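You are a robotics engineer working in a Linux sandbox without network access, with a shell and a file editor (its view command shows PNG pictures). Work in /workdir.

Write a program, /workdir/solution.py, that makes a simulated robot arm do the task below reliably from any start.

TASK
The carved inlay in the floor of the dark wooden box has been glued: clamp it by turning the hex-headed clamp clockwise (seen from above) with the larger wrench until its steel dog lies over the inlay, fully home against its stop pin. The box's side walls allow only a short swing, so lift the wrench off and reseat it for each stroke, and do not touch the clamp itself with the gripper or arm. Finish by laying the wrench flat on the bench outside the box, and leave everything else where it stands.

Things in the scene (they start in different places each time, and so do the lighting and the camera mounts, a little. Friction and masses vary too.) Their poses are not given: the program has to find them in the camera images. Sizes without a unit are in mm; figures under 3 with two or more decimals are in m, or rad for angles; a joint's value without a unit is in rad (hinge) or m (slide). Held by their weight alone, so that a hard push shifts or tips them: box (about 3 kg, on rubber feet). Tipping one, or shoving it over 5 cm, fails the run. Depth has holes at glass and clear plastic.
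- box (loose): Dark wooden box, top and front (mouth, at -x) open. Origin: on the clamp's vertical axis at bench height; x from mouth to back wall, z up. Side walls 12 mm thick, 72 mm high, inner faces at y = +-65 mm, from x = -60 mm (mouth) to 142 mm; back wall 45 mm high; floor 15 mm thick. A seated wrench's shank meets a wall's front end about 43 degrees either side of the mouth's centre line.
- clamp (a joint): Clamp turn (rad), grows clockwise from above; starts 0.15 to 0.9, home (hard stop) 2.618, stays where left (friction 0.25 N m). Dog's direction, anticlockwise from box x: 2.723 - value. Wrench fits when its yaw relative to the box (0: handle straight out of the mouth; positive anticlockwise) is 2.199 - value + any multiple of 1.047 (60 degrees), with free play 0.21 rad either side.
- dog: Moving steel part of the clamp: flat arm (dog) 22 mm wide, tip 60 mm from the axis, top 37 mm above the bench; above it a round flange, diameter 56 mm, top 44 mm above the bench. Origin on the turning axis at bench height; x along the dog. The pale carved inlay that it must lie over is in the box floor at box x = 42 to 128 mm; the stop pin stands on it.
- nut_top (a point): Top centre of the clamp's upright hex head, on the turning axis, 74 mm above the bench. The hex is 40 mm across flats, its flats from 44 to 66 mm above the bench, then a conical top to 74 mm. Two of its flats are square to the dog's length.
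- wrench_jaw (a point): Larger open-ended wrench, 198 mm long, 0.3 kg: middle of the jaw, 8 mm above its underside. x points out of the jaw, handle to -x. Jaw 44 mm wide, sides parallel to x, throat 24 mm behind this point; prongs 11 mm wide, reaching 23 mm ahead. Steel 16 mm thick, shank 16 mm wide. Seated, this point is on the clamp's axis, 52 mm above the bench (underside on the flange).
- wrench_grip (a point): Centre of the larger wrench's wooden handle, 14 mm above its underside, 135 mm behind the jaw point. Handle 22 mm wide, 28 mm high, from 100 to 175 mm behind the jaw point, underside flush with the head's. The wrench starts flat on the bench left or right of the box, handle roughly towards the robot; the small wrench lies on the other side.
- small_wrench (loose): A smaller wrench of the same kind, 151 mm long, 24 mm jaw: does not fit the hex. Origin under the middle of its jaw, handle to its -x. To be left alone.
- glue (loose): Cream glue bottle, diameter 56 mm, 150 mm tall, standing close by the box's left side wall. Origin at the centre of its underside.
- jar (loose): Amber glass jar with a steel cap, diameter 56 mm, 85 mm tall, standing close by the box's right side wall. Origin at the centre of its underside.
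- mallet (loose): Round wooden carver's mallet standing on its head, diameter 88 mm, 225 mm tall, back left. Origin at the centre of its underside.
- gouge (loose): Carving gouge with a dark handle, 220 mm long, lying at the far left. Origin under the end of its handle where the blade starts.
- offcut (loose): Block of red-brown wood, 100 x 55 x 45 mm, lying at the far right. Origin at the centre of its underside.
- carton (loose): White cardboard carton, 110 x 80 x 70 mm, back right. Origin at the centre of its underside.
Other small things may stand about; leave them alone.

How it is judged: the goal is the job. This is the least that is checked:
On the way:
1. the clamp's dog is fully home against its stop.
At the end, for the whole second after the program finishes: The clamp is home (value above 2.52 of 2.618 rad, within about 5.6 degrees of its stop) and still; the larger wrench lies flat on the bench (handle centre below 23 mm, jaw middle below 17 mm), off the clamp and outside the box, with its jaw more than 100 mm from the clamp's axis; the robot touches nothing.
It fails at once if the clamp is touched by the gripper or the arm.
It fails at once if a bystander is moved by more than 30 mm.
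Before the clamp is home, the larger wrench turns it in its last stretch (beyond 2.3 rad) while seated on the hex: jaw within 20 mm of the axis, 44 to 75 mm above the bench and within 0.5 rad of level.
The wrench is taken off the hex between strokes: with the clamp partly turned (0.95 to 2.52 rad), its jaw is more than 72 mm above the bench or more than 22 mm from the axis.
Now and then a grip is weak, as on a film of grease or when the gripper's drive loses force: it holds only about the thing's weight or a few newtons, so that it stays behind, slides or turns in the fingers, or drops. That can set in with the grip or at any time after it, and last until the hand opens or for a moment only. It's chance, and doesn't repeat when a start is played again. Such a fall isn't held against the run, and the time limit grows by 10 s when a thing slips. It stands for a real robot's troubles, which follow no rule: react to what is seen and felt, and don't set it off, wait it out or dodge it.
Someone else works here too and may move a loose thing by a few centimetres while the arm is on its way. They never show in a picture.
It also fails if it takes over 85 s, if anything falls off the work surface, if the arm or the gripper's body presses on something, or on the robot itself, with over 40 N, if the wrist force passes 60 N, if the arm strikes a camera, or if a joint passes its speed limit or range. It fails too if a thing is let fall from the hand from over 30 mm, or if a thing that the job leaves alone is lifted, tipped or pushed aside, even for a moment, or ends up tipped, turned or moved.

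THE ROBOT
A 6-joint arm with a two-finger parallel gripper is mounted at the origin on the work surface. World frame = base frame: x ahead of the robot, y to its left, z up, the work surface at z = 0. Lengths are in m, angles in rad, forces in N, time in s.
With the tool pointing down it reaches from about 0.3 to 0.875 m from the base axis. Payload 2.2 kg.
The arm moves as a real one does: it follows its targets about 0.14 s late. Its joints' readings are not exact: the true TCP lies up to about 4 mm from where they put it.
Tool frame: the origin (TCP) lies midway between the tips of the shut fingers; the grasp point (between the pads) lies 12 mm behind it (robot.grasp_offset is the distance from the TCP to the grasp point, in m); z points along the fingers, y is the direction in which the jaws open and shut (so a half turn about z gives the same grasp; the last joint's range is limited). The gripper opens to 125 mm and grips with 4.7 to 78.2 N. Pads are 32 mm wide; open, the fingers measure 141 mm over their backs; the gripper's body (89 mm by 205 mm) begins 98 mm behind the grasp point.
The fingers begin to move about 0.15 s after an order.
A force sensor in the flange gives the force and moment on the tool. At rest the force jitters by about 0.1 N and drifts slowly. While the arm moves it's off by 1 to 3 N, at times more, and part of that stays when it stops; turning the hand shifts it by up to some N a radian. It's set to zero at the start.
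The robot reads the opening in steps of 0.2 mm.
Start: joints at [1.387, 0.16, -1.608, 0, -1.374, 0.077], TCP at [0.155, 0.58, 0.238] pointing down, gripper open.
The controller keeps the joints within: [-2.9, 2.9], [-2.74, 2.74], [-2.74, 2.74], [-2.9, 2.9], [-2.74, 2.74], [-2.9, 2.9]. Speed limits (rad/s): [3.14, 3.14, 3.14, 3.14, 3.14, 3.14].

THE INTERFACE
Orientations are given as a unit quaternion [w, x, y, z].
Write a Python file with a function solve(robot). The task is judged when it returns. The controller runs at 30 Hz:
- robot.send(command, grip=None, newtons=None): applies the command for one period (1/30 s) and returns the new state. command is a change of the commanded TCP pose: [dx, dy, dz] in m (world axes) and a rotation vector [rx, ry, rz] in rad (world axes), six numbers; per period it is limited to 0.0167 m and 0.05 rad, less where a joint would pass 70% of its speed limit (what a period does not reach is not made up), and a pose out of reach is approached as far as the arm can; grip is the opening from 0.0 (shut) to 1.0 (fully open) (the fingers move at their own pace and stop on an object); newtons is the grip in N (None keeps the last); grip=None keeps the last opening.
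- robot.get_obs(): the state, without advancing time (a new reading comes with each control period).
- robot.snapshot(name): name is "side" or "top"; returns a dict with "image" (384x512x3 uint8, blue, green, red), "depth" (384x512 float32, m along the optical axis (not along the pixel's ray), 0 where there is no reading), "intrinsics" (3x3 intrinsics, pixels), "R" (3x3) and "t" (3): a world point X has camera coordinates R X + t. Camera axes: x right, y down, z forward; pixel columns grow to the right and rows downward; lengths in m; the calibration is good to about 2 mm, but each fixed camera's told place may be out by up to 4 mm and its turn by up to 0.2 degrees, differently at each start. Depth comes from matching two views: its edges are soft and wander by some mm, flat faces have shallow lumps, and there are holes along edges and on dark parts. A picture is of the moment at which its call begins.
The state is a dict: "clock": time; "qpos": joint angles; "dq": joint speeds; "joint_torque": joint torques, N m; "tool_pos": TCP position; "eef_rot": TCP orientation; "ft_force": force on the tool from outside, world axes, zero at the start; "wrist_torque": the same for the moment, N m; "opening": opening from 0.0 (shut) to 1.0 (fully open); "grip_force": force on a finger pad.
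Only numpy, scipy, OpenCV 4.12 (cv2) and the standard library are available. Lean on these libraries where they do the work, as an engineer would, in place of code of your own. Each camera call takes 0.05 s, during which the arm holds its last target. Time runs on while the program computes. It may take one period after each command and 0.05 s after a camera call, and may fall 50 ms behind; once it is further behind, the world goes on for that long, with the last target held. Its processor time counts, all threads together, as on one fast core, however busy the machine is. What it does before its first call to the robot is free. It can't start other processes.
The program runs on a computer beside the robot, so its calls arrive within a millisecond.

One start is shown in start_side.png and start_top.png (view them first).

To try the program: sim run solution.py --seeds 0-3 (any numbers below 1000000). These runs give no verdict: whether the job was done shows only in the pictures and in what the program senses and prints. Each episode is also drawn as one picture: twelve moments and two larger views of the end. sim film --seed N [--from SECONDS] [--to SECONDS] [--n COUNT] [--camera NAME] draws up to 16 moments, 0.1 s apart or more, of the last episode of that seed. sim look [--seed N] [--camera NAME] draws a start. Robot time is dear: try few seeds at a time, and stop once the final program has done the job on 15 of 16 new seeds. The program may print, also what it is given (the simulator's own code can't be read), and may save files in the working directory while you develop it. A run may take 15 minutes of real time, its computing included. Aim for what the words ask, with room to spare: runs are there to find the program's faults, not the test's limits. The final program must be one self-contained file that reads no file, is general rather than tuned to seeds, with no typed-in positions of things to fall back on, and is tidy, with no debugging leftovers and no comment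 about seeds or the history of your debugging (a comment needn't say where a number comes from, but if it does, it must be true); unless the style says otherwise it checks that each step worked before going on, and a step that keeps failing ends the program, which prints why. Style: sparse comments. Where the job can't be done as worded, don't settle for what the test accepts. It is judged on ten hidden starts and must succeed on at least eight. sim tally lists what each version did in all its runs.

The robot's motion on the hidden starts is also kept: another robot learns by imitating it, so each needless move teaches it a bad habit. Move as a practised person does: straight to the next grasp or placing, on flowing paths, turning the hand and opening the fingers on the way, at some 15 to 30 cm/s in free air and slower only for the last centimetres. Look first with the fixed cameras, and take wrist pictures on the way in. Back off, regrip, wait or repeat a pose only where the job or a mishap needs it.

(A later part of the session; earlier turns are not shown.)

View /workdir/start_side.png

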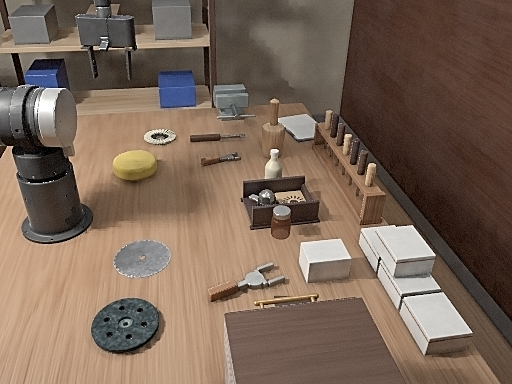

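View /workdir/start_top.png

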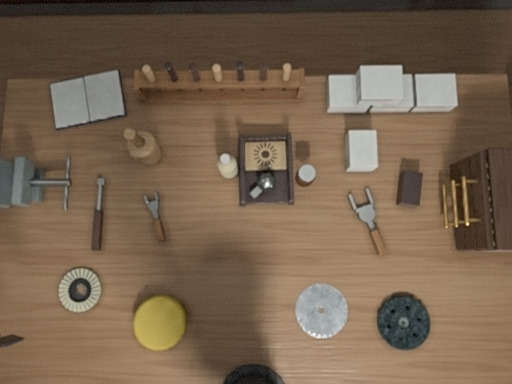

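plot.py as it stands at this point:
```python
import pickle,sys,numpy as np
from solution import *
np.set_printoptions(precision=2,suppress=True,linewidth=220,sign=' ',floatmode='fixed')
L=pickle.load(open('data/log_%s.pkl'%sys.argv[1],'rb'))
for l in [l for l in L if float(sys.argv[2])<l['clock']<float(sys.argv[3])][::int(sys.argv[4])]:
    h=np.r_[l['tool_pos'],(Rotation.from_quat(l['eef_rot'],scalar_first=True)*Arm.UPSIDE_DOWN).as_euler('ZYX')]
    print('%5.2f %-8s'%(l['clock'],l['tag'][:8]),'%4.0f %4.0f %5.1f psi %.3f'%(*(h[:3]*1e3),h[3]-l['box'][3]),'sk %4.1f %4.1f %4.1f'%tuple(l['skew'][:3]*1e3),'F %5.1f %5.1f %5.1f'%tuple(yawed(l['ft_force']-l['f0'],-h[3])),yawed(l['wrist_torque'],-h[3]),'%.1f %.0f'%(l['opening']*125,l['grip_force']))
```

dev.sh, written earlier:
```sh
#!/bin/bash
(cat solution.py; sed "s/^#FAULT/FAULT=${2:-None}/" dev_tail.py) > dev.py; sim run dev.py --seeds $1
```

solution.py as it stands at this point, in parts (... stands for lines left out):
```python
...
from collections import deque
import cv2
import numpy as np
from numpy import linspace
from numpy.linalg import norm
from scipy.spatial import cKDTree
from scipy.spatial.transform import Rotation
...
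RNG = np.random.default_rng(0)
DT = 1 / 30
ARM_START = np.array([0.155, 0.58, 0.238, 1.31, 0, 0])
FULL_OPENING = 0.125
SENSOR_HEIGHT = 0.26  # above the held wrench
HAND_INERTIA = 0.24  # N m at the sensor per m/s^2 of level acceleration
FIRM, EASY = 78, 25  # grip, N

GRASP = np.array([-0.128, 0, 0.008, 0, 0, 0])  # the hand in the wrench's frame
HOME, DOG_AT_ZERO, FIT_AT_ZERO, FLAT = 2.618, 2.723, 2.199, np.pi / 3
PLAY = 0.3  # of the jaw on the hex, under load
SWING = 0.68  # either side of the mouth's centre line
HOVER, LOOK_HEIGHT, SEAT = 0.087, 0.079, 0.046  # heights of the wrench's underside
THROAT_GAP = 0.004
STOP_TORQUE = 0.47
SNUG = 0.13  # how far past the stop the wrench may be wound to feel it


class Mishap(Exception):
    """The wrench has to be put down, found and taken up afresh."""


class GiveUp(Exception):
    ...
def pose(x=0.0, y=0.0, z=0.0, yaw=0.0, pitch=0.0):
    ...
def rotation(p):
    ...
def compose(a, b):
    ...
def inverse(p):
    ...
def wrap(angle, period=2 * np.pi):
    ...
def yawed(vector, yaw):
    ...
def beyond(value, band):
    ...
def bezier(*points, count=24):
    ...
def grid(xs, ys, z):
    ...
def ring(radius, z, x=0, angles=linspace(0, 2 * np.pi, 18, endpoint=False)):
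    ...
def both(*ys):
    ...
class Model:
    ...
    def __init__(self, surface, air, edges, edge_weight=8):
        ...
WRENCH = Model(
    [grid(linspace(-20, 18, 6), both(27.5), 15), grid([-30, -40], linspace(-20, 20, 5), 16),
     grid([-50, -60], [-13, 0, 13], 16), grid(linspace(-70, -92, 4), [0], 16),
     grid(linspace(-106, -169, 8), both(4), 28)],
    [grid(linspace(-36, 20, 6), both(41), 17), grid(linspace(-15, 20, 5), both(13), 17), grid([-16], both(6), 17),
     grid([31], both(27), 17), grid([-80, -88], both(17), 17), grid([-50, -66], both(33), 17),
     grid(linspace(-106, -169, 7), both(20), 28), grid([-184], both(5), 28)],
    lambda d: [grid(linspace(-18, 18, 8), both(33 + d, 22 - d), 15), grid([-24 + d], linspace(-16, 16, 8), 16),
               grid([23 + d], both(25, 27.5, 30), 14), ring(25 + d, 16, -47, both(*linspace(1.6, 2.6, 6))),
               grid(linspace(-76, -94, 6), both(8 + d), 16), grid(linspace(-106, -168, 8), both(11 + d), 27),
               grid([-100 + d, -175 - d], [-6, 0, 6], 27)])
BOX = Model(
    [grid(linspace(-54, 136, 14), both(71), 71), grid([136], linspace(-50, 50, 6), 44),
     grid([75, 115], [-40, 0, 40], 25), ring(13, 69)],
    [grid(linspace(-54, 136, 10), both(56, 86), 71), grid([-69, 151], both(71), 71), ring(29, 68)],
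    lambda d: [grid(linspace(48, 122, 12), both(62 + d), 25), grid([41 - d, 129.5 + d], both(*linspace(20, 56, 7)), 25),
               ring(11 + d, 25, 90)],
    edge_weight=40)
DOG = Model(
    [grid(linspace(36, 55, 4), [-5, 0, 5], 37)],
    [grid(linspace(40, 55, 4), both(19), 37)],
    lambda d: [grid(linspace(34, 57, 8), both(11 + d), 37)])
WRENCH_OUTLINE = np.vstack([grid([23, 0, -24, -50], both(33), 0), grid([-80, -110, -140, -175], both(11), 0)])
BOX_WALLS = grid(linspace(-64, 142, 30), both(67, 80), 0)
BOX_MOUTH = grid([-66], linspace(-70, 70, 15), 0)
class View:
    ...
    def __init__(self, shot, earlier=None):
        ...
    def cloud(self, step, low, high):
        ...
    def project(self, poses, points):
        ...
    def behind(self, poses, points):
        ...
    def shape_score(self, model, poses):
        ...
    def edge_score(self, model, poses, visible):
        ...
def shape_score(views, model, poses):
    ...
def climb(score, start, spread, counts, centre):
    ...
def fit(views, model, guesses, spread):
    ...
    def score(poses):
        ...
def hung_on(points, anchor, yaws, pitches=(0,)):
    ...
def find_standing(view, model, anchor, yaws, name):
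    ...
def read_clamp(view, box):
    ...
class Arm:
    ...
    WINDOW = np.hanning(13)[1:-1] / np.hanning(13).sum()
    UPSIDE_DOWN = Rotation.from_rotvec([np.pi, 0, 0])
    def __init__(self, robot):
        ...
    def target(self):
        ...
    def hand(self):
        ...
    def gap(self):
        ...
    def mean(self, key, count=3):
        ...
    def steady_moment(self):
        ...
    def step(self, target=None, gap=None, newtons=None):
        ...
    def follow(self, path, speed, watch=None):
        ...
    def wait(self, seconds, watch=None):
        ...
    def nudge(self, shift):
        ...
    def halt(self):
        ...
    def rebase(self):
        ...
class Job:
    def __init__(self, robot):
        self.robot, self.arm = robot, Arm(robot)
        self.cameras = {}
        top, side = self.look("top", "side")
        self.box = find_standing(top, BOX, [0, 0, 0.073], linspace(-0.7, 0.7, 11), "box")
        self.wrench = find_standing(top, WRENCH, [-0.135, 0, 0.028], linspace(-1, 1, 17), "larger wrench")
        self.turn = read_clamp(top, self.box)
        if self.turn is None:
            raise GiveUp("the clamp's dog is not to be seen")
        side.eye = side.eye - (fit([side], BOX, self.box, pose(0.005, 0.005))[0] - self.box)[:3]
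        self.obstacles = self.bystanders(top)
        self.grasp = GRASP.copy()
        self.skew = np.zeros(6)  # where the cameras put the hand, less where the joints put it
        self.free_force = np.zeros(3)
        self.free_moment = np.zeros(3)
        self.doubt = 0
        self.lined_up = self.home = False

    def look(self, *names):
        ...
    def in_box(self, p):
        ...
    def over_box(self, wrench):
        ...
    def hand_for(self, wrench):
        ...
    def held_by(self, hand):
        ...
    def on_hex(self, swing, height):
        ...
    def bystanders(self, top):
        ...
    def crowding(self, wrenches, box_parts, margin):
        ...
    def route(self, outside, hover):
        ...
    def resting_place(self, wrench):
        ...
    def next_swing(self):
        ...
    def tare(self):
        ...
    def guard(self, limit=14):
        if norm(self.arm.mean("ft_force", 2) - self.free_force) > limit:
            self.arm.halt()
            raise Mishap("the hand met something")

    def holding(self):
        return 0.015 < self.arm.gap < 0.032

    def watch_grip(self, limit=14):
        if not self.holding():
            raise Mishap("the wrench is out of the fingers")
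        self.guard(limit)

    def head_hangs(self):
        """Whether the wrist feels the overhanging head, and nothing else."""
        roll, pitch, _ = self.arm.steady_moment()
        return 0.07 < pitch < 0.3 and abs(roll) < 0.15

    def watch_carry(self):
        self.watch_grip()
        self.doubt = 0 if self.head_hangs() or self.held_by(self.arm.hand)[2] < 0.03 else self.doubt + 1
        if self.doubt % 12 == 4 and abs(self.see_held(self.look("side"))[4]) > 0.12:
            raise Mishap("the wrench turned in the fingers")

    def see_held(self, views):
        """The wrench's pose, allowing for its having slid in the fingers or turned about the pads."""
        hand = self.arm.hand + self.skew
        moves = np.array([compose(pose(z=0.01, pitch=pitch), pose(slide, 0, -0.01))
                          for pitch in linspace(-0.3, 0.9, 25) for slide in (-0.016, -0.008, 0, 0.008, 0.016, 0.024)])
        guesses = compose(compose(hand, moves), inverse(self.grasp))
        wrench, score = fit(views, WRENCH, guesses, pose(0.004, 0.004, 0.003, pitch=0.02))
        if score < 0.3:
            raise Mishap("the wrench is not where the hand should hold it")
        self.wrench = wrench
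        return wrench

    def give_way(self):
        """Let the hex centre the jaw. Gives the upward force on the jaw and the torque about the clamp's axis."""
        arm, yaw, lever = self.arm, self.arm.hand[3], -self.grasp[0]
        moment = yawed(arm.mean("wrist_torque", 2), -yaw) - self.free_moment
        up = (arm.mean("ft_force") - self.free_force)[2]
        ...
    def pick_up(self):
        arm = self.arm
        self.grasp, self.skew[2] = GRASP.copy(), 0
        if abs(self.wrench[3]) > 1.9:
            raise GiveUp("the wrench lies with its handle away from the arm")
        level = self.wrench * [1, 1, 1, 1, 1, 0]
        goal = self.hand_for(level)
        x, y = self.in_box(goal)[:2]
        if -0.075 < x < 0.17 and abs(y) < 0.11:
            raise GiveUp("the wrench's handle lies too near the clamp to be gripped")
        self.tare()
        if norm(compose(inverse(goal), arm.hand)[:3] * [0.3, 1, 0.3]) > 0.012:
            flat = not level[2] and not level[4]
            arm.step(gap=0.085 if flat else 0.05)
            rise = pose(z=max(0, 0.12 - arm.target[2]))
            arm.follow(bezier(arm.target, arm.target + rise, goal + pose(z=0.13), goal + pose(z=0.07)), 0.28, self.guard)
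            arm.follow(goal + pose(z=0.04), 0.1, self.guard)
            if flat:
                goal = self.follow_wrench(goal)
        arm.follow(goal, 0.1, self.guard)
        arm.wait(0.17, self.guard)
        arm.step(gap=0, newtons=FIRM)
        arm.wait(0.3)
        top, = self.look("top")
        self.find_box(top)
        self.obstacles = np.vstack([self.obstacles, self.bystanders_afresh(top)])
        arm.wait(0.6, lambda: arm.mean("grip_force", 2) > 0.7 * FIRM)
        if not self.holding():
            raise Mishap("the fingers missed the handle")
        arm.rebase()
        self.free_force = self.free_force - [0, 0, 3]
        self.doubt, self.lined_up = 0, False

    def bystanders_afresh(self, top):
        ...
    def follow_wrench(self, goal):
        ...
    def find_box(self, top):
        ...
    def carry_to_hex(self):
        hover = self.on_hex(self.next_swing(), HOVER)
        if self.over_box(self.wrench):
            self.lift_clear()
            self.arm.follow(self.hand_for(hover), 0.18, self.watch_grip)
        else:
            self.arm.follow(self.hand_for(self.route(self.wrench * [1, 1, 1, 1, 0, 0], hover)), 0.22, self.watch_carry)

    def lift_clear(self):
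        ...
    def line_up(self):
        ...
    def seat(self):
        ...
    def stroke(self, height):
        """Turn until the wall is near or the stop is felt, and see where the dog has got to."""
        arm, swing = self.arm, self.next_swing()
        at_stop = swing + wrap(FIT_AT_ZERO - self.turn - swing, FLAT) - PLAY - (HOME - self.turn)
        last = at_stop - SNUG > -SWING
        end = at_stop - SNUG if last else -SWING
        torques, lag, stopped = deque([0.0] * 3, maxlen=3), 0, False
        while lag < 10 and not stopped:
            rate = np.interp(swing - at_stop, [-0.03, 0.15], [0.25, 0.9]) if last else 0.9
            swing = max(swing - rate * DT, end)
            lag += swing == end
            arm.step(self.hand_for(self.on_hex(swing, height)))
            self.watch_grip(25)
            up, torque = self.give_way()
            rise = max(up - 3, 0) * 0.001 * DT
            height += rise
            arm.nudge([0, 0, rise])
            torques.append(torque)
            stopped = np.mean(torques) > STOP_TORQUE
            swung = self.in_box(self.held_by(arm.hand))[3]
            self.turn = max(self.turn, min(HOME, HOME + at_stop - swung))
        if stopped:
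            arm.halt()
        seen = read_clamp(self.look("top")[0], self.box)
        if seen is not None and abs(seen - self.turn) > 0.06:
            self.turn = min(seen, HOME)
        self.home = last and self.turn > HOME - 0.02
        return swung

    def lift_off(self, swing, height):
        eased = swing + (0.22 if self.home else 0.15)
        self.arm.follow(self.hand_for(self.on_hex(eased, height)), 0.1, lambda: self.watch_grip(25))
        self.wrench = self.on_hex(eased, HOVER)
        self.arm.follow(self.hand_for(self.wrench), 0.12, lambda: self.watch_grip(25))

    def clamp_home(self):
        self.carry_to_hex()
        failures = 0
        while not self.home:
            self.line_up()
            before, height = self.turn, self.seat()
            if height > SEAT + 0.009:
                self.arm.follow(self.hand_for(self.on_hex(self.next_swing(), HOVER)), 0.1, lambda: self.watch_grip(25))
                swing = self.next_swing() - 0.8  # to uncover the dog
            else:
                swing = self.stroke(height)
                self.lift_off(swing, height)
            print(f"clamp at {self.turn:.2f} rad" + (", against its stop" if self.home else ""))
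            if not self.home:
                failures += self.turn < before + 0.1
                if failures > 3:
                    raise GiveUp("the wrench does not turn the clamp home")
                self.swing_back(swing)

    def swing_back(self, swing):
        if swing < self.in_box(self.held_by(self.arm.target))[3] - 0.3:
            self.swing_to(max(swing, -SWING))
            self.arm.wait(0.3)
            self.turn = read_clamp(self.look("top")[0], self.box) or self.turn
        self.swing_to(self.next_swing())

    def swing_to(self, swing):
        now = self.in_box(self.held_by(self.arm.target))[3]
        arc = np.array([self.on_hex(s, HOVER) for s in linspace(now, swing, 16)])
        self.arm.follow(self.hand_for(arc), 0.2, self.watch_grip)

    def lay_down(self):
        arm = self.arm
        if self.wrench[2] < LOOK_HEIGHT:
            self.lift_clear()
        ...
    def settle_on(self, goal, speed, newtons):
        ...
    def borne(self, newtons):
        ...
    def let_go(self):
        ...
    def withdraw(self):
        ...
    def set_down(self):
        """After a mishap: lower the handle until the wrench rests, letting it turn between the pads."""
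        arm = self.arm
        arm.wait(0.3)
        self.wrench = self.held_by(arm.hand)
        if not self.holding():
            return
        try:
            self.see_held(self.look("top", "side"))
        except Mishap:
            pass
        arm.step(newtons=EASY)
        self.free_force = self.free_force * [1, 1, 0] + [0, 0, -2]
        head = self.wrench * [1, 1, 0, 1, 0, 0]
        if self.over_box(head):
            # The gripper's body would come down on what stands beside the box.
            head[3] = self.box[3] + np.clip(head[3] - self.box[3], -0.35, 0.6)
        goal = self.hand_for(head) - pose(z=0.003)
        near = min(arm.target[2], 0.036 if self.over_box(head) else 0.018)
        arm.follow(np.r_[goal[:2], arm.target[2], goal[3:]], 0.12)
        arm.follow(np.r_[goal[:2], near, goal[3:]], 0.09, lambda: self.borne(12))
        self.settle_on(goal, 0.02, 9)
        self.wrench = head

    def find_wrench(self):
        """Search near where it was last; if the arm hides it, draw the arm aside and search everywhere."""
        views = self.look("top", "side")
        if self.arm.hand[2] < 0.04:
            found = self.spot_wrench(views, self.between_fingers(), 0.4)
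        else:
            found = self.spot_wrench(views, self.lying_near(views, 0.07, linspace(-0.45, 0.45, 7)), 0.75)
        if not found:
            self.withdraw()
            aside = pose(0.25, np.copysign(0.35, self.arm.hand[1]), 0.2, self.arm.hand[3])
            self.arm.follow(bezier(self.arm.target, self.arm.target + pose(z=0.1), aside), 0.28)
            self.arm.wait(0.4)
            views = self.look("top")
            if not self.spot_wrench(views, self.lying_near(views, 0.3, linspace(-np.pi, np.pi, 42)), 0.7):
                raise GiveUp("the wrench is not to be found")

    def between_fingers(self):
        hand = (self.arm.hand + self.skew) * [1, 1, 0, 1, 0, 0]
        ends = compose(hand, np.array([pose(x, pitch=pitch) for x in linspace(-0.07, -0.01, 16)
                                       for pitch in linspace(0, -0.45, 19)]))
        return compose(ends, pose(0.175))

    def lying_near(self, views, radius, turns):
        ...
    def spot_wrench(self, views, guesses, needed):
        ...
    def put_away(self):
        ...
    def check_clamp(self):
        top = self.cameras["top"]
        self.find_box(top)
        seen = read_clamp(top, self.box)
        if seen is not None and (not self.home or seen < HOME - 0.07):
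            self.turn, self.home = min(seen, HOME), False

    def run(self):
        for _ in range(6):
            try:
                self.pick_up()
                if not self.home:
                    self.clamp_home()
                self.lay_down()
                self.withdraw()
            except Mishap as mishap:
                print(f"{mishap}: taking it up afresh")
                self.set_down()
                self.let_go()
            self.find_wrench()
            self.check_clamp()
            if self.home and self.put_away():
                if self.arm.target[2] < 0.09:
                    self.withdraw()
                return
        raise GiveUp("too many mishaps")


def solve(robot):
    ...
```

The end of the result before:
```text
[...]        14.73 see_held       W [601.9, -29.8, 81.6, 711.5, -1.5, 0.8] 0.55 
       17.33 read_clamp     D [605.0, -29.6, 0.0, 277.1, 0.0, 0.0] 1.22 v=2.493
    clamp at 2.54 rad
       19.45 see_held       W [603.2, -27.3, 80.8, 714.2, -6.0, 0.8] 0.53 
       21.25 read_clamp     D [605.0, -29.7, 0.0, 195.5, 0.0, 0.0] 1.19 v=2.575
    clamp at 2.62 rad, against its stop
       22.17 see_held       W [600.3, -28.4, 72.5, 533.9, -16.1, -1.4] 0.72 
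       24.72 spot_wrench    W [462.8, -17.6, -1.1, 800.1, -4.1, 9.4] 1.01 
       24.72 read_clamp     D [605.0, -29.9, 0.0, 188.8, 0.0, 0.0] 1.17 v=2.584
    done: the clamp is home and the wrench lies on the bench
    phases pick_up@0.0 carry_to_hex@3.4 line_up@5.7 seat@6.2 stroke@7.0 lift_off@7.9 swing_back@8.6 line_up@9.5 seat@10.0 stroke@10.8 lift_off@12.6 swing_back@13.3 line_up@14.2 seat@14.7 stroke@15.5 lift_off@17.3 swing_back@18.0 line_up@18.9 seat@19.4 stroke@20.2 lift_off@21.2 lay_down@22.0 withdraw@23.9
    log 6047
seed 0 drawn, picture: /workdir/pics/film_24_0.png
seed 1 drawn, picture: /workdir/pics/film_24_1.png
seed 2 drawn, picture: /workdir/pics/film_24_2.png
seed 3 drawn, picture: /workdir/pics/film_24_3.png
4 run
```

```bash
cd /workdir; python3 plot.py 6307 4.2 8 3; echo; python3 plot.py 6047 20.1 22 2; echo;  python3 plot.py 6417 1.5 6 5;echo;  python3 plot.py 6417 16.4 17.3 2
```

View /workdir/pics/film_24_3.png

```text
 4.22 pick_up   408 -292  49.7 psi -0.190 sk  0.0  0.0  0.0 F  -3.2   0.2  -0.1 [-0.02 -0.00 -0.01] 85.1 0
 4.33 pick_up   407 -291  39.5 psi -0.190 sk  0.0  0.0  0.0 F  -4.5   0.7   0.0 [-0.03  0.03 -0.01] 85.1 0
 4.42 pick_up   407 -291  29.8 psi -0.190 sk  0.0  0.0  0.0 F  -4.0  -1.0   0.7 [-0.03  0.03 -0.02] 85.1 0
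 4.53 pick_up   407 -291  20.5 psi -0.191 sk  0.0  0.0  0.0 F  -2.7   1.1  -0.4 [-0.03  0.01  0.00] 85.1 0
 4.62 pick_up   406 -291  13.0 psi -0.191 sk  0.0  0.0  0.0 F  -3.1   0.1  -0.2 [-0.02  0.02  0.00] 85.1 0
 4.72 pick_up   406 -291   9.3 psi -0.191 sk  0.0  0.0  0.0 F  -3.9   0.8  -0.5 [-0.02  0.03 -0.00] 79.1 0
 4.83 pick_up   407 -292   8.9 psi -0.191 sk  0.0  0.0  0.0 F  -3.3   1.0   0.4 [-0.02 -0.01 -0.00] 55.2 0
 4.97 pick_up   407 -292   9.0 psi -0.184 sk  0.0  0.0  0.0 F  -4.0   2.1   1.5 [ 0.41  0.20  0.34] 21.6 78
 5.08 carry_to  407 -292   9.0 psi -0.187 sk  0.0  0.0  0.0 F  -4.1   0.8   4.5 [ 0.03  0.30 -0.04] 21.6 78
 5.17 carry_to  407 -292   9.0 psi -0.187 sk  0.0  0.0  0.0 F  -3.8   0.7   3.5 [-0.02  0.25  0.00] 21.6 78
 5.28 carry_to  404 -290  11.2 psi -0.187 sk  0.0  0.0  0.0 F  -3.5   0.3  -3.3 [ 0.01  0.29 -0.01] 21.6 78
 5.38 carry_to  402 -289  23.4 psi -0.187 sk  0.0  0.0  0.0 F  -5.2   0.4  -3.8 [-0.01  0.38  0.00] 21.6 78
 5.47 carry_to  405 -288  44.1 psi -0.179 sk  0.0  0.0  0.0 F  -3.3  -0.4  -1.1 [-0.15  0.13 -0.02] 21.6 78
 5.58 carry_to  407 -283  64.8 psi -0.160 sk  0.0  0.0  0.0 F  -2.9  -0.6   0.1 [-0.16  0.20 -0.03] 21.6 78
 5.67 carry_to  409 -274  82.4 psi -0.126 sk  0.0  0.0  0.0 F  -3.4   0.6   0.5 [-0.10  0.24 -0.01] 21.6 78
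 5.78 carry_to  410 -259  93.2 psi -0.076 sk  0.0  0.0  0.0 F  -2.2   0.0   0.9 [-0.21  0.01 -0.01] 21.6 78
 5.88 carry_to  403 -239  95.4 psi -0.016 sk  0.0  0.0  0.0 F  -2.9   1.0  -0.1 [-0.01  0.18  0.00] 21.6 78
 5.97 carry_to  396 -218  95.6 psi 0.046 sk  0.0  0.0  0.0 F  -5.1   0.6  -1.1 [-0.01  0.23 -0.03] 21.6 78
 6.08 carry_to  388 -197  95.8 psi 0.108 sk  0.0  0.0  0.0 F  -3.0  -0.5   0.9 [-0.03  0.24 -0.01] 21.6 78
 6.17 carry_to  382 -177  95.9 psi 0.172 sk  0.0  0.0  0.0 F  -3.4   1.0  -0.4 [-0.00  0.28 -0.01] 21.6 78
 6.28 carry_to  378 -156  96.0 psi 0.238 sk  0.0  0.0  0.0 F  -3.3   1.0  -0.5 [ 0.04  0.35  0.00] 21.6 78
 6.38 carry_to  379 -135  96.1 psi 0.306 sk  0.0  0.0  0.0 F  -4.1   2.9  -0.9 [ 0.12  0.35  0.01] 21.6 78
 6.47 carry_to  386 -116  95.9 psi 0.372 sk  0.0  0.0  0.0 F  -1.1  -0.1  -1.6 [-0.02  0.20  0.00] 21.6 78
 6.58 carry_to  397  -99  95.1 psi 0.431 sk  0.0  0.0  0.0 F  -2.8   3.3  -0.5 [ 0.19  0.31  0.01] 21.6 78
 6.67 carry_to  415  -87  95.4 psi 0.480 sk  0.0  0.0  0.0 F  -2.7   1.2  -0.5 [ 0.07  0.18  0.01] 21.6 78
 6.78 carry_to  434  -78  95.3 psi 0.521 sk  0.0  0.0  0.0 F  -1.3   2.5  -1.2 [ 0.05  0.20  0.01] 21.6 78
 6.88 carry_to  454  -70  95.3 psi 0.556 sk  0.0  0.0  0.0 F  -0.9   0.5   1.2 [ 0.04 -0.01  0.00] 21.8 37
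 6.97 carry_to  474  -64  94.8 psi 0.586 sk  0.0  0.0  0.0 F  -0.8   2.7  -0.3 [ 0.08  0.14 -0.00] 21.6 78
 7.08 line_up   496  -60  94.7 psi 0.612 sk  0.0  0.0  0.0 F  -1.1   1.6   0.1 [-0.01  0.24  0.02] 21.6 78
 7.17 line_up   516  -58  95.3 psi 0.636 sk  0.0  0.0  0.0 F  -6.0   5.5   6.1 [ 0.53 -0.19  0.17] 21.6 78
 7.28 line_up   537  -53  95.4 psi 0.653 sk  0.0  0.0  0.0 F  -0.2  -1.4   0.9 [-0.19  0.12  0.00] 21.6 78
 7.38 line_up   543  -52  92.0 psi 0.661 sk  0.0  0.0  0.0 F  -1.0   0.3   0.2 [-0.11  0.05 -0.07] 21.6 78
 7.47 line_up   545  -51  90.9 psi 0.664 sk  0.0  0.0  0.0 F  -1.3   0.4   0.6 [-0.32  0.08 -0.11] 21.6 78
 7.67 set_down  547  -51  88.9 psi 0.666 sk  0.0  0.0  0.0 F  -0.9  -1.7   1.4 [-0.54 -0.06 -0.21] 21.6 78
 7.78 set_down  548  -51  88.3 psi 0.667 sk  0.0  0.0  0.0 F  -0.7  -1.7   2.9 [-0.62 -0.09 -0.27] 21.6 78
 7.88 set_down  548  -51  87.6 psi 0.667 sk  0.0  0.0  0.0 F  -0.8  -1.9   2.8 [-0.74 -0.20 -0.29] 21.6 78

20.12 seat      503 -120  69.6 psi 0.671 sk  2.1  2.8  0.0 F  -0.5  -0.0  -0.8 [-0.03  0.20 -0.02] 21.6 78
20.18 seat      503 -120  65.9 psi 0.671 sk  2.1  2.8  0.0 F  -0.4  -0.4   0.3 [-0.04  0.20 -0.01] 21.6 78
20.25 seat      503 -120  62.3 psi 0.671 sk  2.1  2.8  0.0 F  -0.3  -0.1  -0.2 [-0.05  0.20 -0.02] 21.6 78
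20.32 stroke    503 -120  58.7 psi 0.671 sk  2.1  2.8  0.0 F   0.4   1.6  -0.2 [-0.04  0.19 -0.01] 21.6 78
20.38 stroke    503 -120  55.4 psi 0.670 sk  2.1  2.8  0.0 F   0.4  -0.3  -1.3 [-0.09  0.17 -0.03] 21.6 78
20.45 stroke    502 -119  53.7 psi 0.662 sk  2.1  2.8  0.0 F   0.2   0.5  -1.1 [-0.02  0.22 -0.00] 21.6 78
20.52 stroke    501 -119  53.1 psi 0.642 sk  2.1  2.8  0.0 F  -0.1  -0.7   0.7 [-0.16  0.14 -0.00] 21.6 78
20.58 stroke    499 -115  53.1 psi 0.609 sk  2.1  2.8  0.0 F   0.7  -0.3   0.6 [-0.08  0.15  0.00] 21.6 78
20.65 stroke    495 -111  53.2 psi 0.563 sk  2.1  2.8  0.0 F   0.1  -0.3   0.3 [-0.10  0.16 -0.01] 21.6 78
20.72 stroke    491 -105  53.2 psi 0.512 sk  2.1  2.8  0.0 F  -1.5   0.7  -0.1 [-0.03  0.17 -0.01] 21.6 78
20.78 stroke    487  -98  53.3 psi 0.462 sk  2.1  2.8  0.0 F  -0.7   0.3  -0.4 [ 0.03  0.19  0.00] 21.6 78
20.85 stroke    485  -93  53.5 psi 0.416 sk  2.1  2.8  0.0 F   0.2  -1.1   0.2 [-0.21  0.19  0.03] 21.6 78
20.92 stroke    483  -88  53.6 psi 0.378 sk  2.1  2.9  0.0 F   0.8  -0.3   0.2 [-0.28  0.21  0.11] 21.6 78
20.98 stroke    481  -84  53.6 psi 0.346 sk  2.0  3.0  0.0 F   0.2  -0.5  -1.1 [-0.26  0.18  0.13] 21.6 78
21.05 stroke    479  -81  53.6 psi 0.320 sk  2.0  3.0  0.0 F   0.0   0.3  -0.8 [-0.15  0.15  0.17] 21.6 78
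21.12 stroke    478  -79  53.6 psi 0.299 sk  2.0  3.1  0.0 F   0.2   0.4  -0.3 [-0.15  0.15  0.30] 21.6 78
21.18 stroke    478  -76  53.6 psi 0.282 sk  2.0  3.1  0.0 F   1.8   0.1  -0.1 [-0.14  0.02  0.40] 21.6 78
21.25 stroke    477  -74  53.6 psi 0.264 sk  2.0  3.1  0.0 F  -0.2  -0.4   0.0 [-0.15  0.22  0.47] 21.6 78
21.37 lift_off  476  -71  53.6 psi 0.243 sk  2.0  3.1  0.0 F   0.1  -0.8  -0.5 [-0.44  0.30  0.17] 21.6 78
21.43 lift_off  476  -72  53.4 psi 0.251 sk  2.0  3.1  0.0 F   1.3   0.6   0.1 [-0.06 -0.06 -0.08] 21.6 78
21.50 lift_off  476  -74  53.1 psi 0.264 sk  2.0  3.1  0.0 F   0.9  -0.2   1.2 [-0.29 -0.02 -0.17] 21.6 78
21.57 lift_off  477  -76  53.2 psi 0.282 sk  2.0  3.1  0.0 F  -1.1  -0.6   1.6 [-0.36  0.17 -0.23] 21.6 78
21.63 lift_off  479  -79  53.2 psi 0.310 sk  2.0  3.1  0.0 F   0.4  -1.0   0.5 [-0.52  0.13 -0.29] 21.6 78
21.70 lift_off  481  -84  53.2 psi 0.348 sk  2.0  3.1  0.0 F   0.4  -1.5   1.8 [-0.56  0.21 -0.28] 21.6 78
21.77 lift_off  484  -89  53.3 psi 0.390 sk  2.0  3.1  0.0 F   1.0  -1.1   0.0 [-0.41  0.21 -0.18] 21.6 78
21.83 lift_off  485  -94  54.1 psi 0.427 sk  2.0  3.1  0.0 F  -0.2  -0.7  -0.4 [-0.25  0.20 -0.08] 21.6 78
21.90 lift_off  486  -97  56.7 psi 0.454 sk  2.0  3.1  0.0 F   0.5  -0.1  -1.7 [-0.21  0.23 -0.05] 21.6 78
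21.97 lift_off  487  -99  61.0 psi 0.470 sk  2.0  3.1  0.0 F   1.1   0.6  -1.4 [-0.22  0.16 -0.06] 21.6 78

 1.53 pick_up   363  397 159.0 psi 0.703 sk  0.0  0.0  0.0 F   0.8  -1.9  -0.7 [-0.13 -0.01 -0.02] 85.1 0
 1.70 pick_up   396  368 142.7 psi 0.570 sk  0.0  0.0  0.0 F   2.1  -3.7  -0.0 [-0.18 -0.07 -0.02] 85.1 0
 1.87 pick_up   428  341 123.8 psi 0.441 sk  0.0  0.0  0.0 F   3.6  -3.9  -0.0 [-0.16 -0.12 -0.03] 85.1 0
 2.03 pick_up   455  316  98.5 psi 0.329 sk  0.0  0.0  0.0 F   5.2  -4.9   0.1 [-0.28 -0.20 -0.06] 85.1 0
 2.25 pick_up   468  305  68.2 psi 0.277 sk  0.0  0.0  0.0 F   4.2  -4.6  -0.6 [-0.20 -0.18 -0.03] 85.1 0
 2.42 pick_up   470  307  58.1 psi 0.275 sk  0.0  0.0  0.0 F   4.4  -4.1   0.8 [-0.17 -0.18 -0.05] 85.1 0
 2.58 pick_up   469  306  42.1 psi 0.275 sk  0.0  0.0  0.0 F   4.2  -4.3   0.1 [-0.21 -0.16 -0.07] 85.1 0
 2.75 pick_up   469  306  26.5 psi 0.275 sk  0.0  0.0  0.0 F   4.0  -4.1  -0.4 [-0.20 -0.13 -0.06] 85.1 0
 2.92 pick_up   469  306  12.9 psi 0.275 sk  0.0  0.0  0.0 F   4.5  -4.0  -0.9 [-0.17 -0.15 -0.02] 85.1 0
 3.08 pick_up   469  306   8.8 psi 0.274 sk  0.0  0.0  0.0 F   4.8  -4.1  -0.6 [-0.17 -0.16 -0.05] 63.7 0
 3.30 pick_up   470  306   8.9 psi 0.273 sk  0.0  0.0  0.0 F   4.0  -4.8  -0.2 [-0.27 -0.10 -0.06] 21.6 78
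 3.47 carry_to  470  306   8.8 psi 0.273 sk  0.0  0.0  0.0 F   3.9  -4.8   2.2 [-0.32 -0.16 -0.07] 21.6 78
 3.63 carry_to  465  303  17.9 psi 0.272 sk  0.0  0.0  0.0 F   2.7  -5.0  -3.9 [-0.23  0.08 -0.06] 21.6 78
 3.80 carry_to  469  299  51.6 psi 0.275 sk  0.0  0.0  0.0 F   4.8  -3.8   1.2 [-0.04 -0.11 -0.05] 21.6 78
 4.02 carry_to  469  281  87.4 psi 0.282 sk  0.0  0.0  0.0 F   5.3  -0.1   1.7 [ 0.19 -0.25 -0.02] 21.6 78
 4.18 carry_to  460  253  94.2 psi 0.290 sk  0.0  0.0  0.0 F   4.0  -4.8   0.3 [-0.13 -0.02 -0.05] 21.6 78
 4.40 carry_to  445  208  95.5 psi 0.299 sk  0.0  0.0  0.0 F   1.7  -7.2   0.1 [-0.61  0.16 -0.07] 21.6 78
 4.57 carry_to  436  183  95.6 psi 0.309 sk  0.0  0.0  0.0 F   5.3  -3.6  -0.5 [-0.12 -0.10 -0.04] 21.6 78
 4.73 carry_to  424  150  95.6 psi 0.318 sk  0.0  0.0  0.0 F   4.2  -4.7   0.7 [-0.15  0.01 -0.04] 21.6 78
 4.95 carry_to  412  113  95.8 psi 0.329 sk  0.0  0.0  0.0 F   4.4  -2.7  -0.2 [ 0.01 -0.03 -0.02] 21.6 78
 5.12 carry_to  406   80  95.8 psi 0.339 sk  0.0  0.0  0.0 F   2.0  -4.3  -0.5 [-0.19  0.09 -0.05] 21.6 78
 5.33 carry_to  409   36  95.6 psi 0.349 sk  0.0  0.0  0.0 F   3.0  -6.5   0.0 [-0.51  0.03 -0.07] 21.6 78
 5.50 carry_to  419   11  95.1 psi 0.361 sk  0.0  0.0  0.0 F   1.4  -3.9  -0.1 [-0.10  0.12 -0.04] 21.6 78
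 5.67 carry_to  444  -14  95.2 psi 0.369 sk  0.0  0.0  0.0 F   4.4  -4.8   1.0 [-0.25  0.06 -0.05] 21.6 78
 5.88 line_up   476  -33  94.4 psi 0.378 sk  0.0  0.0  0.0 F   2.8  -5.5   0.6 [-0.19  0.05 -0.05] 21.6 78

16.42 stroke    520  -81  53.4 psi 0.653 sk -0.1  2.8  0.0 F  -1.1  -0.2   0.4 [-0.21  0.10 -0.01] 21.6 78
16.48 stroke    520  -78  53.1 psi 0.629 sk -0.1  2.8  0.0 F   0.5   0.5   0.7 [-0.02 -0.04  0.15] 21.6 78
16.55 stroke    518  -73  53.1 psi 0.590 sk -0.1  2.8  0.0 F  -0.4   1.6   1.7 [ 0.12 -0.05  0.18] 21.6 78
16.62 stroke    516  -66  53.2 psi 0.541 sk -0.1  2.7  0.0 F  -0.9   0.4   0.9 [ 0.13 -0.01  0.18] 21.6 78
16.68 stroke    514  -59  53.3 psi 0.490 sk -0.1  2.6  0.0 F  -1.1   1.4   1.3 [ 0.11 -0.02  0.13] 21.6 78
16.75 stroke    513  -52  53.3 psi 0.440 sk -0.0  2.5  0.0 F  -0.3   0.6   0.9 [-0.04 -0.02  0.05] 21.6 78
16.82 stroke    512  -47  53.4 psi 0.398 sk -0.0  2.5  0.0 F   0.6  -1.4   0.8 [-0.43 -0.01  0.06] 21.6 78
16.88 stroke    511  -42  53.4 psi 0.362 sk -0.1  2.6  0.0 F   1.6  -3.0   0.6 [-0.56 -0.06  0.02] 21.6 78
16.95 stroke    511  -38  53.4 psi 0.333 sk -0.1  2.8  0.0 F   0.2  -3.5  -0.3 [-0.63  0.01  0.11] 21.6 78
17.02 stroke    511  -36  53.4 psi 0.311 sk -0.1  3.0  0.0 F   0.7  -2.4   0.7 [-0.58 -0.16  0.21] 21.6 78
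17.08 stroke    511  -33  53.4 psi 0.292 sk -0.1  3.2  0.0 F   1.1  -2.6   1.2 [-0.50 -0.14  0.33] 21.6 78
17.20 lift_off  510  -29  53.3 psi 0.263 sk -0.1  3.4  0.0 F  -0.3  -2.5   0.6 [-0.45  0.09  0.39] 21.6 78
17.27 lift_off  510  -29  53.4 psi 0.264 sk -0.1  3.4  0.0 F  -0.1  -3.1   0.9 [-0.55  0.08 -0.01] 21.6 78
```

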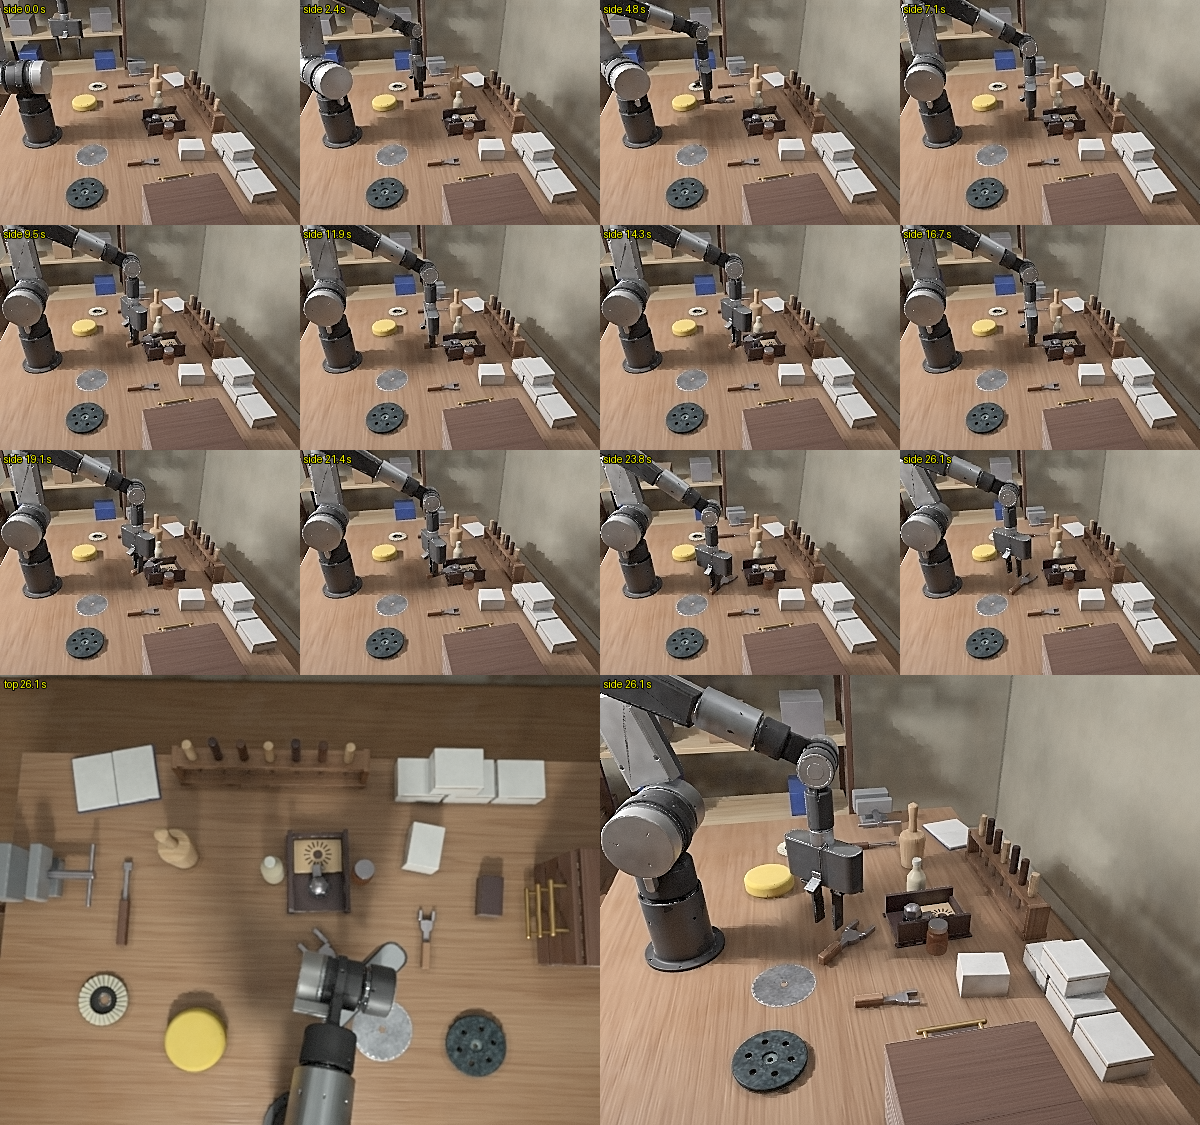

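```bash
cd /workdir; cat > ed.py <<'E'
s=open('solution.py').read()
def rep(a,b):
    global s
    assert a in s,a
    s=s.replace(a,b)
def method(name,new):
    global s
    a=s.index('    def %s(self'%name);b=s.index('\n    def ',a+5)
    h=s.find('\n    # ---',a)
    if 0<h<b:b=h
    s=s[:a]+new.lstrip('\n')+s[b:] if new else s[:a]+s[b+1:]
def save(): open('solution.py','w').write(s)
E
python3 - <<'E'
from ed import *
rep("STOP_TORQUE = 0.47","HEAD_MOMENT = 0.19  # of the overhanging head, N m\nSTOP_TORQUE, JAM_TORQUE = 0.47, 0.65")
method('guard','''
    def guard(self, limit=None):
        """Stop on a bump. Without a limit the hand is in free air, and the sensor's drift is followed."""
        force = self.arm.mean("ft_force", 2) - self.free_force
        if norm(force) > (limit or 12):
            self.arm.halt()
            raise Mishap("the hand met something")
        if not limit:
            self.free_force = self.free_force + force * DT
''')
rep("def watch_grip(self, limit=14)","def watch_grip(self, limit=None)")
method('head_hangs','')
method('watch_carry','''
    def watch_carry(self):
        """Look at the wrench whenever the wrist stops feeling its overhang or the grip sags."""
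        self.watch_grip()
        height = self.held_by(self.arm.hand)[2]
        if height < (LOOK_HEIGHT if self.over_box(self.held_by(self.arm.hand)) else 0.045):
            return
        change = self.arm.steady_moment() - self.free_moment
        if norm(change[:2]) < 0.11 and self.arm.mean("grip_force", 4) > 0.9 * FIRM:
            self.doubt = 0
            self.free_moment = self.free_moment + change * DT
            return
        self.doubt += 1
        if self.doubt % 9 == 3:
            if abs(self.see_held(self.look("side"))[4]) > 0.09:
                raise Mishap("the wrench turned in the fingers")
            self.free_moment = self.free_moment + change
''')
rep("""        arm.step(gap=0, newtons=FIRM)
        arm.wait(0.3)
""","""        arm.step(gap=0, newtons=FIRM)
        arm.wait(0.15)
        self.tare()
        arm.wait(0.15)
""")
rep("        self.free_force = self.free_force - [0, 0, 3]\n","        self.free_moment = self.free_moment + [0, HEAD_MOMENT, 0]\n")
rep("        self.free_force = self.free_force * [1, 1, 0] + [0, 0, -2]\n","")
rep("torques, lag, stopped = deque([0.0] * 3, maxlen=3), 0, False","torques, peak, lag, stopped = deque([0.0] * 3, maxlen=3), 0, 0, False")
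rep("            stopped = np.mean(torques) > STOP_TORQUE\n","            peak = max(peak, np.mean(torques))\n            stopped = peak > (STOP_TORQUE if last and swung < at_stop + 0.06 else JAM_TORQUE)\n")
rep("            swung = self.in_box(self.held_by(arm.hand))[3]\n","")
rep("            torques.append(torque)\n","            swung = self.in_box(self.held_by(arm.hand))[3]\n            torques.append(torque)\n")
rep("torques, peak, lag, stopped = deque([0.0] * 3, maxlen=3), 0, 0, False","torques, lag, stopped = deque([0.0] * 3, maxlen=3), 0, False")
rep("            peak = max(peak, np.mean(torques))\n            stopped = peak >","            stopped = np.mean(torques) >")
rep("""abs(seen - self.turn) > 0.06:
            self.turn = min(seen, HOME)
        self.home = last and self.turn > HOME - 0.02
""","""abs(seen - self.turn) > READING_ERROR:
            self.turn = min(seen, HOME)
        self.home = last and np.mean(torques) > 0.8 * STOP_TORQUE and self.turn > HOME - 0.06
""")
rep("seen < HOME - 0.07)","seen < HOME - READING_ERROR)")
rep("THROAT_GAP = 0.004\n","THROAT_GAP = 0.004\nREADING_ERROR = 0.075  # of the clamp's turn in a picture\n")
method('clamp_home','''
    def clamp_home(self):
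        self.carry_to_hex()
        while True:
            self.line_up()
            before, height = self.turn, self.seat()
            if height < SEAT + 0.009:
                self.lift_off(self.stroke(height), height)
                print(f"clamp at {self.turn:.2f} rad" + (", against its stop" if self.home else ""))
            else:
                print("the jaw did not drop over the hex")
                self.uncover_dog()
            if self.home:
                return
            self.idle_strokes += self.turn < before + 0.1
            if self.idle_strokes > 4:
                raise GiveUp("the wrench does not turn the clamp home")
            self.swing_to(self.next_swing())

    def uncover_dog(self):
        """Swing the lifted wrench across until the dog can be read."""
        self.arm.follow(self.hand_for(self.on_hex(self.next_swing(), HOVER)), 0.1, lambda: self.watch_grip(25))
        for swing in (0, -SWING, SWING):
            self.swing_to(swing)
            self.arm.wait(0.4)
            seen = read_clamp(self.look("top")[0], self.box)
            if seen is not None:
                self.turn = min(seen, HOME)
                return
''')
method('swing_back','')
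rep("        self.doubt = 0\n        self.lined_up","        self.doubt = self.idle_strokes = 0\n        self.lined_up")
rep("""        if not self.holding():
            return
        try:""","""        if not self.holding():
            self.withdraw()
            return
        try:""")
rep("""        self.wrench = self.held_by(arm.hand)
""","""        if arm.gap < 0.032:
            self.wrench = self.held_by(arm.hand)
""")
rep("""        if self.arm.hand[2] < 0.04:
            found = self.spot_wrench(views, self.between_fingers(), 0.4)
        else:
            found = self.spot_wrench(views, self.lying_near(views, 0.07, linspace(-0.45, 0.45, 7)), 0.75)
        if not found:
""","""        if self.arm.hand[2] < 0.04:
            found = self.spot_wrench(views, self.between_fingers(), 0.5)
        else:
            found = self.spot_wrench(views, self.lying_near(views, 0.07, linspace(-0.45, 0.45, 7)), 0.8)
        if not found:
""")
rep("""[pose(x, pitch=pitch) for x in linspace(-0.07, -0.01, 16)
                                       for pitch in linspace(0, -0.45, 19)]))""","""[pose(x, y, 0, yaw, pitch) for x in linspace(-0.066, -0.018, 9)
                                       for y in linspace(-0.015, 0.015, 7) for yaw in linspace(-0.16, 0.16, 9)
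                                       for pitch in linspace(0, -0.45, 14)]))""")
save()
E
rm data/log* data/shots*
F='grep -v -E "find_box|__init__|find_standing|drawn|^1 run|printed"'
(./dev.sh 4 "('carry_to_hex',0,0,99,'weak')" 50; ./dev.sh 5 "('carry_to_hex',0,1.6,99,'weak')" 50; ./dev.sh 6 "('stroke',0,.9,99,'weak')" 55;./dev.sh 7 "('swing_to',0,.5,99,'weak')" 55) | eval $F
```

```text
seed 4: ran (26.74 s, 0.12 s of it while the program computed)
  peaks (forces smoothed over 0.04 s; joint_speed as a share of its limit): {'wrist_N': 19.52, 'joint_speed': 0.51}
       0.00 read_clamp     D [657.8, 1.2, 0.0, 1901.4, 0.0, 0.0] 1.41 v=0.606
       2.07 follow_wrench  W [556.5, 318.4, 0.0, 310.7, 0.0, 0.0] 1.08 
    FAULT at 3.20
       3.80 see_held       W [538.5, 299.9, 8.1, 299.4, 419.4, 1.1] 0.65 
    the wrench turned in the fingers: taking it up afresh
       4.15 see_held       W [526.5, 251.0, 7.8, 299.4, 612.1, -0.2] 0.59 
       6.35 spot_wrench    W [527.3, 251.4, -1.1, 283.2, -29.5, -2.7] 0.89 
       6.35 read_clamp     D [657.7, 1.3, 0.0, 1897.1, 0.0, 0.0] 1.41 v=0.608
       9.50 see_held       W [659.7, -3.5, 78.2, 325.5, -29.7, 2.0] 0.88 
       13.20 read_clamp     D [657.7, 0.9, 0.0, 991.6, 0.0, 0.0] 0.77 v=1.516
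    clamp at 1.49 rad
       15.32 see_held       W [644.6, 3.9, 81.4, 451.5, 0.6, 0.4] 0.46 
       18.02 read_clamp     D [657.7, 0.9, 0.0, -24.6, 0.0, 0.0] 1.00 v=2.533
    clamp at 2.54 rad
       20.13 see_held       W [659.8, 3.4, 81.7, 452.2, -12.3, 0.5] 0.46 
       21.87 read_clamp     D [657.7, 0.9, 0.0, -99.6, 0.0, 0.0] 0.85 v=2.608
    clamp at 2.62 rad, against its stop
       25.28 spot_wrench    W [524.7, 48.3, -1.7, 517.6, -24.7, 10.8] 1.04 
       25.28 read_clamp     D [658.0, 0.9, 0.0, -108.1, 0.0, 0.0] 0.90 v=2.616
    done: the clamp is home and the wrench lies on the bench
    phases pick_up@0.0 carry_to_hex@3.2 set_down@3.8 let_go@6.1 pick_up@6.3 carry_to_hex@7.1 line_up@9.0 seat@9.5 stroke@11.5 lift_off@13.2 swing_to@13.9 line_up@14.8 seat@15.3 stroke@16.2 lift_off@18.0 swing_to@18.7 line_up@19.6 seat@20.1 stroke@20.9 lift_off@21.9 lay_down@22.6 withdraw@24.5
    log 6577
seed 5: ran (29.51 s, 0.17 s of it while the program computed)
  peaks (forces smoothed over 0.04 s; joint_speed as a share of its limit): {'wrist_N': 21.98, 'joint_speed': 0.51}
       0.00 read_clamp     D [651.3, 33.4, 0.0, 2402.9, 0.0, 0.0] 1.41 v=0.211
       1.98 follow_wrench  W [560.1, 297.2, 0.0, -344.1, 0.0, 0.0] 0.74 
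    FAULT at 4.72
       4.82 see_held       W [512.4, 89.3, 55.7, -256.1, 234.2, 3.9] 0.59 
    the wrench turned in the fingers: taking it up afresh
       5.17 see_held       W [530.7, 59.5, 13.0, -237.3, 601.1, 1.3] 0.87 
       7.40 spot_wrench    W [533.2, 60.3, -1.6, -250.2, -2.3, -11.3] 0.93 
       7.40 read_clamp     D [651.2, 33.5, 0.0, 2404.4, 0.0, 0.0] 1.31 v=0.209
       9.58 see_held       W [647.6, 35.8, 81.7, -212.4, -11.4, -0.2] 0.65 
       11.35 read_clamp     D [651.1, 33.3, 0.0, 115.3, 0.0, 0.0] 0.58 v=2.499
    clamp at 0.46 rad
       13.50 see_held       W [649.5, 33.2, 85.1, 558.6, -4.1, 1.0] 0.51 
       16.13 read_clamp     D [651.1, 33.3, 0.0, 1094.2, 0.0, 0.0] 0.91 v=1.521
    clamp at 1.49 rad
       18.25 see_held       W [649.0, 32.4, 84.0, 558.6, -11.0, 0.6] 0.79 
       20.85 read_clamp     D [651.1, 33.3, 0.0, 113.7, 0.0, 0.0] 1.16 v=2.501
    clamp at 2.54 rad
       22.97 see_held       W [649.2, 32.9, 83.5, 558.3, 1.0, 0.8] 0.62 
       24.67 read_clamp     D [651.0, 33.1, 0.0, -19.7, 0.0, 0.0] 1.30 v=2.635
    clamp at 2.62 rad, against its stop
       28.05 spot_wrench    W [515.0, 68.8, -2.3, 640.0, 10.8, 14.6] 1.15 
       28.05 read_clamp     D [651.0, 33.3, 0.0, 7.8, 0.0, 0.0] 1.03 v=2.606
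    done: the clamp is home and the wrench lies on the bench
    phases pick_up@0.0 carry_to_hex@3.1 set_down@4.8 let_go@7.1 pick_up@7.4 carry_to_hex@8.2 line_up@9.1 seat@9.6 stroke@10.4 lift_off@11.3 swing_to@12.0 line_up@13.0 seat@13.5 stroke@14.3 lift_off@16.1 swing_to@16.8 line_up@17.7 seat@18.2 stroke@19.1 lift_off@20.9 swing_to@21.5 line_up@22.4 seat@23.0 stroke@23.8 lift_off@24.7 lay_down@25.4 withdraw@27.3
    log 6512
seed 6: ran (37.38 s, 0.31 s of it while the program computed)
  peaks (forces smoothed over 0.04 s; joint_speed as a share of its limit): {'wrist_N': 15.92, 'joint_speed': 0.52}
       0.00 read_clamp     D [631.6, -14.3, 0.0, 1770.7, 0.0, 0.0] 1.39 v=0.894
       4.00 follow_wrench  W [539.1, -329.5, 0.0, 159.6, 0.0, 0.0] 1.32 
       7.93 see_held       W [622.9, -13.2, 79.1, 193.9, -3.1, 0.8] 0.66 
    FAULT at 9.63
       10.10 read_clamp     D [631.6, -14.5, 0.0, 1151.0, 0.0, 0.0] 1.18 v=1.510
    clamp at 1.50 rad
       12.22 see_held       W [622.5, -20.7, 48.6, 602.1, 223.0, 3.1] 0.75 
    the wrench has shifted in the fingers: taking it up afresh
       12.62 see_held       W [621.5, -19.8, 47.4, 608.1, 211.1, 2.4] 0.73 
       14.52 spot_wrench    W [633.3, -53.2, 53.4, 303.8, -350.3, -9.2] 0.47 
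       17.21 spot_wrench    W [626.0, -18.5, 44.2, 523.1, -254.7, 25.8] 1.23 
       17.21 read_clamp     D [631.5, -14.7, 0.0, 1850.5, 0.0, 0.0] 1.40 v=0.813
       21.75 see_held       W [625.4, -15.0, 84.3, 281.3, -25.7, 1.4] 0.78 
       23.98 read_clamp     D [631.6, -14.6, 0.0, 1124.7, 0.0, 0.0] 1.01 v=1.535
    clamp at 1.49 rad
       26.10 see_held       W [627.1, -19.5, 85.2, 603.7, -21.6, 2.3] 0.60 
       28.70 read_clamp     D [631.3, -14.3, 0.0, 104.4, 0.0, 0.0] 1.14 v=2.554
    clamp at 2.54 rad
       30.82 see_held       W [626.3, -17.6, 82.7, 602.1, -18.8, 2.5] 0.81 
       32.48 read_clamp     D [631.3, -14.3, 0.0, 50.3, 0.0, 0.0] 1.29 v=2.608
    clamp at 2.62 rad, against its stop
       35.90 spot_wrench    W [493.8, 10.9, -0.7, 670.0, -10.7, 12.1] 1.26 
       35.90 read_clamp     D [631.5, -14.8, 0.0, 55.1, 0.0, 0.0] 1.15 v=2.607
    done: the clamp is home and the wrench lies on the bench
    phases pick_up@0.0 carry_to_hex@5.1 line_up@7.4 seat@7.9 stroke@8.7 lift_off@10.1 swing_to@10.8 line_up@11.7 set_down@12.2 let_go@14.2 find_wrench@14.5 pick_up@17.2 carry_to_hex@20.2 line_up@21.2 seat@21.8 stroke@22.6 lift_off@24.0 swing_to@24.7 line_up@25.6 seat@26.1 stroke@26.9 lift_off@28.7 swing_to@29.4 line_up@30.3 seat@30.8 stroke@31.6 lift_off@32.5 lay_down@33.2 withdraw@35.1
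    log 6316
seed 7: ran (43.47 s, 0.4 s of it while the program computed)
  peaks (forces smoothed over 0.04 s; joint_speed as a share of its limit): {'wrist_N': 16.15, 'joint_speed': 0.62}
       0.00 read_clamp     D [635.2, 43.5, 0.0, 2216.1, 0.0, 0.0] 1.37 v=0.367
       4.05 follow_wrench  W [561.7, -318.5, 0.0, 241.3, 0.0, 0.0] 1.10 
       8.55 see_held       W [627.9, 45.2, 78.8, -397.4, -7.6, -0.6] 0.74 
       10.12 read_clamp     D [635.6, 43.6, 0.0, 313.6, 0.0, 0.0] 0.57 v=2.270
    clamp at 0.45 rad
    FAULT at 11.30
       12.23 see_held       W [627.2, 37.8, 50.0, 525.9, 226.1, 0.1] 0.48 
    the wrench has shifted in the fingers: taking it up afresh
       12.63 see_held       W [628.0, 39.6, 49.0, 530.4, 204.4, -0.2] 0.65 
       14.67 spot_wrench    W [643.9, -2.8, 52.6, 192.0, -285.2, 58.2] 0.60 
       14.67 read_clamp     D [635.8, 42.9, 0.0, 2014.6, 0.0, 0.0] 0.25 v=0.575
    the hand met something: taking it up afresh
       16.05 see_held       W [638.2, 0.5, 52.5, 206.5, -382.7, -0.1] 0.50 
       17.92 spot_wrench    W [645.9, -3.6, 54.4, 253.9, -316.2, -58.6] 0.61 
       17.92 read_clamp     D [635.9, 42.5, 0.0, 2038.3, 0.0, 0.0] 0.37 v=0.553
    the hand met something: taking it up afresh
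       20.29 spot_wrench    W [630.4, 37.3, 45.0, 614.7, -262.8, -28.6] 0.72 
       22.76 spot_wrench    W [630.1, 37.4, 41.3, 603.6, -225.9, -29.8] 1.11 
       22.76 read_clamp     D [635.6, 42.1, 0.0, 2101.0, 0.0, 0.0] 1.15 v=0.491
       27.28 see_held       W [631.0, 43.0, 82.7, 532.4, -42.4, -3.3] 0.45 
       29.88 read_clamp     D [635.7, 41.3, 0.0, 1100.0, 0.0, 0.0] 0.95 v=1.501
    clamp at 1.50 rad
       32.00 see_held       W [628.6, 38.1, 86.4, 543.4, -59.2, -4.3] 0.48 
       34.60 read_clamp     D [635.9, 41.7, 0.0, 91.0, 0.0, 0.0] 1.21 v=2.505
    clamp at 2.54 rad
       36.72 see_held       W [634.3, 38.3, 84.7, 538.7, -41.3, -3.4] 0.62 
       38.52 read_clamp     D [636.0, 41.8, 0.0, -17.8, 0.0, 0.0] 1.09 v=2.612
    clamp at 2.62 rad, against its stop
       42.00 spot_wrench    W [495.6, 55.3, -1.8, 383.1, -3.5, 8.9] 1.11 
       42.00 read_clamp     D [636.1, 42.3, 0.0, -31.4, 0.0, 0.0] 1.28 v=2.621
    done: the clamp is home and the wrench lies on the bench
    phases pick_up@0.0 carry_to_hex@5.2 line_up@8.0 seat@8.6 stroke@9.3 lift_off@10.1 swing_to@10.8 line_up@11.7 set_down@12.2 let_go@14.4 pick_up@14.7 carry_to_hex@15.7 set_down@15.8 let_go@17.7 pick_up@17.9 carry_to_hex@18.9 set_down@18.9 let_go@19.9 find_wrench@20.3 pick_up@22.8 carry_to_hex@25.9 line_up@26.8 seat@27.3 stroke@28.1 lift_off@29.9 swing_to@30.6 line_up@31.5 seat@32.0 stroke@32.8 lift_off@34.6 swing_to@35.3 line_up@36.2 seat@36.7 stroke@37.5 lift_off@38.5 lay_down@39.2 withdraw@41.2
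    log 6351
```

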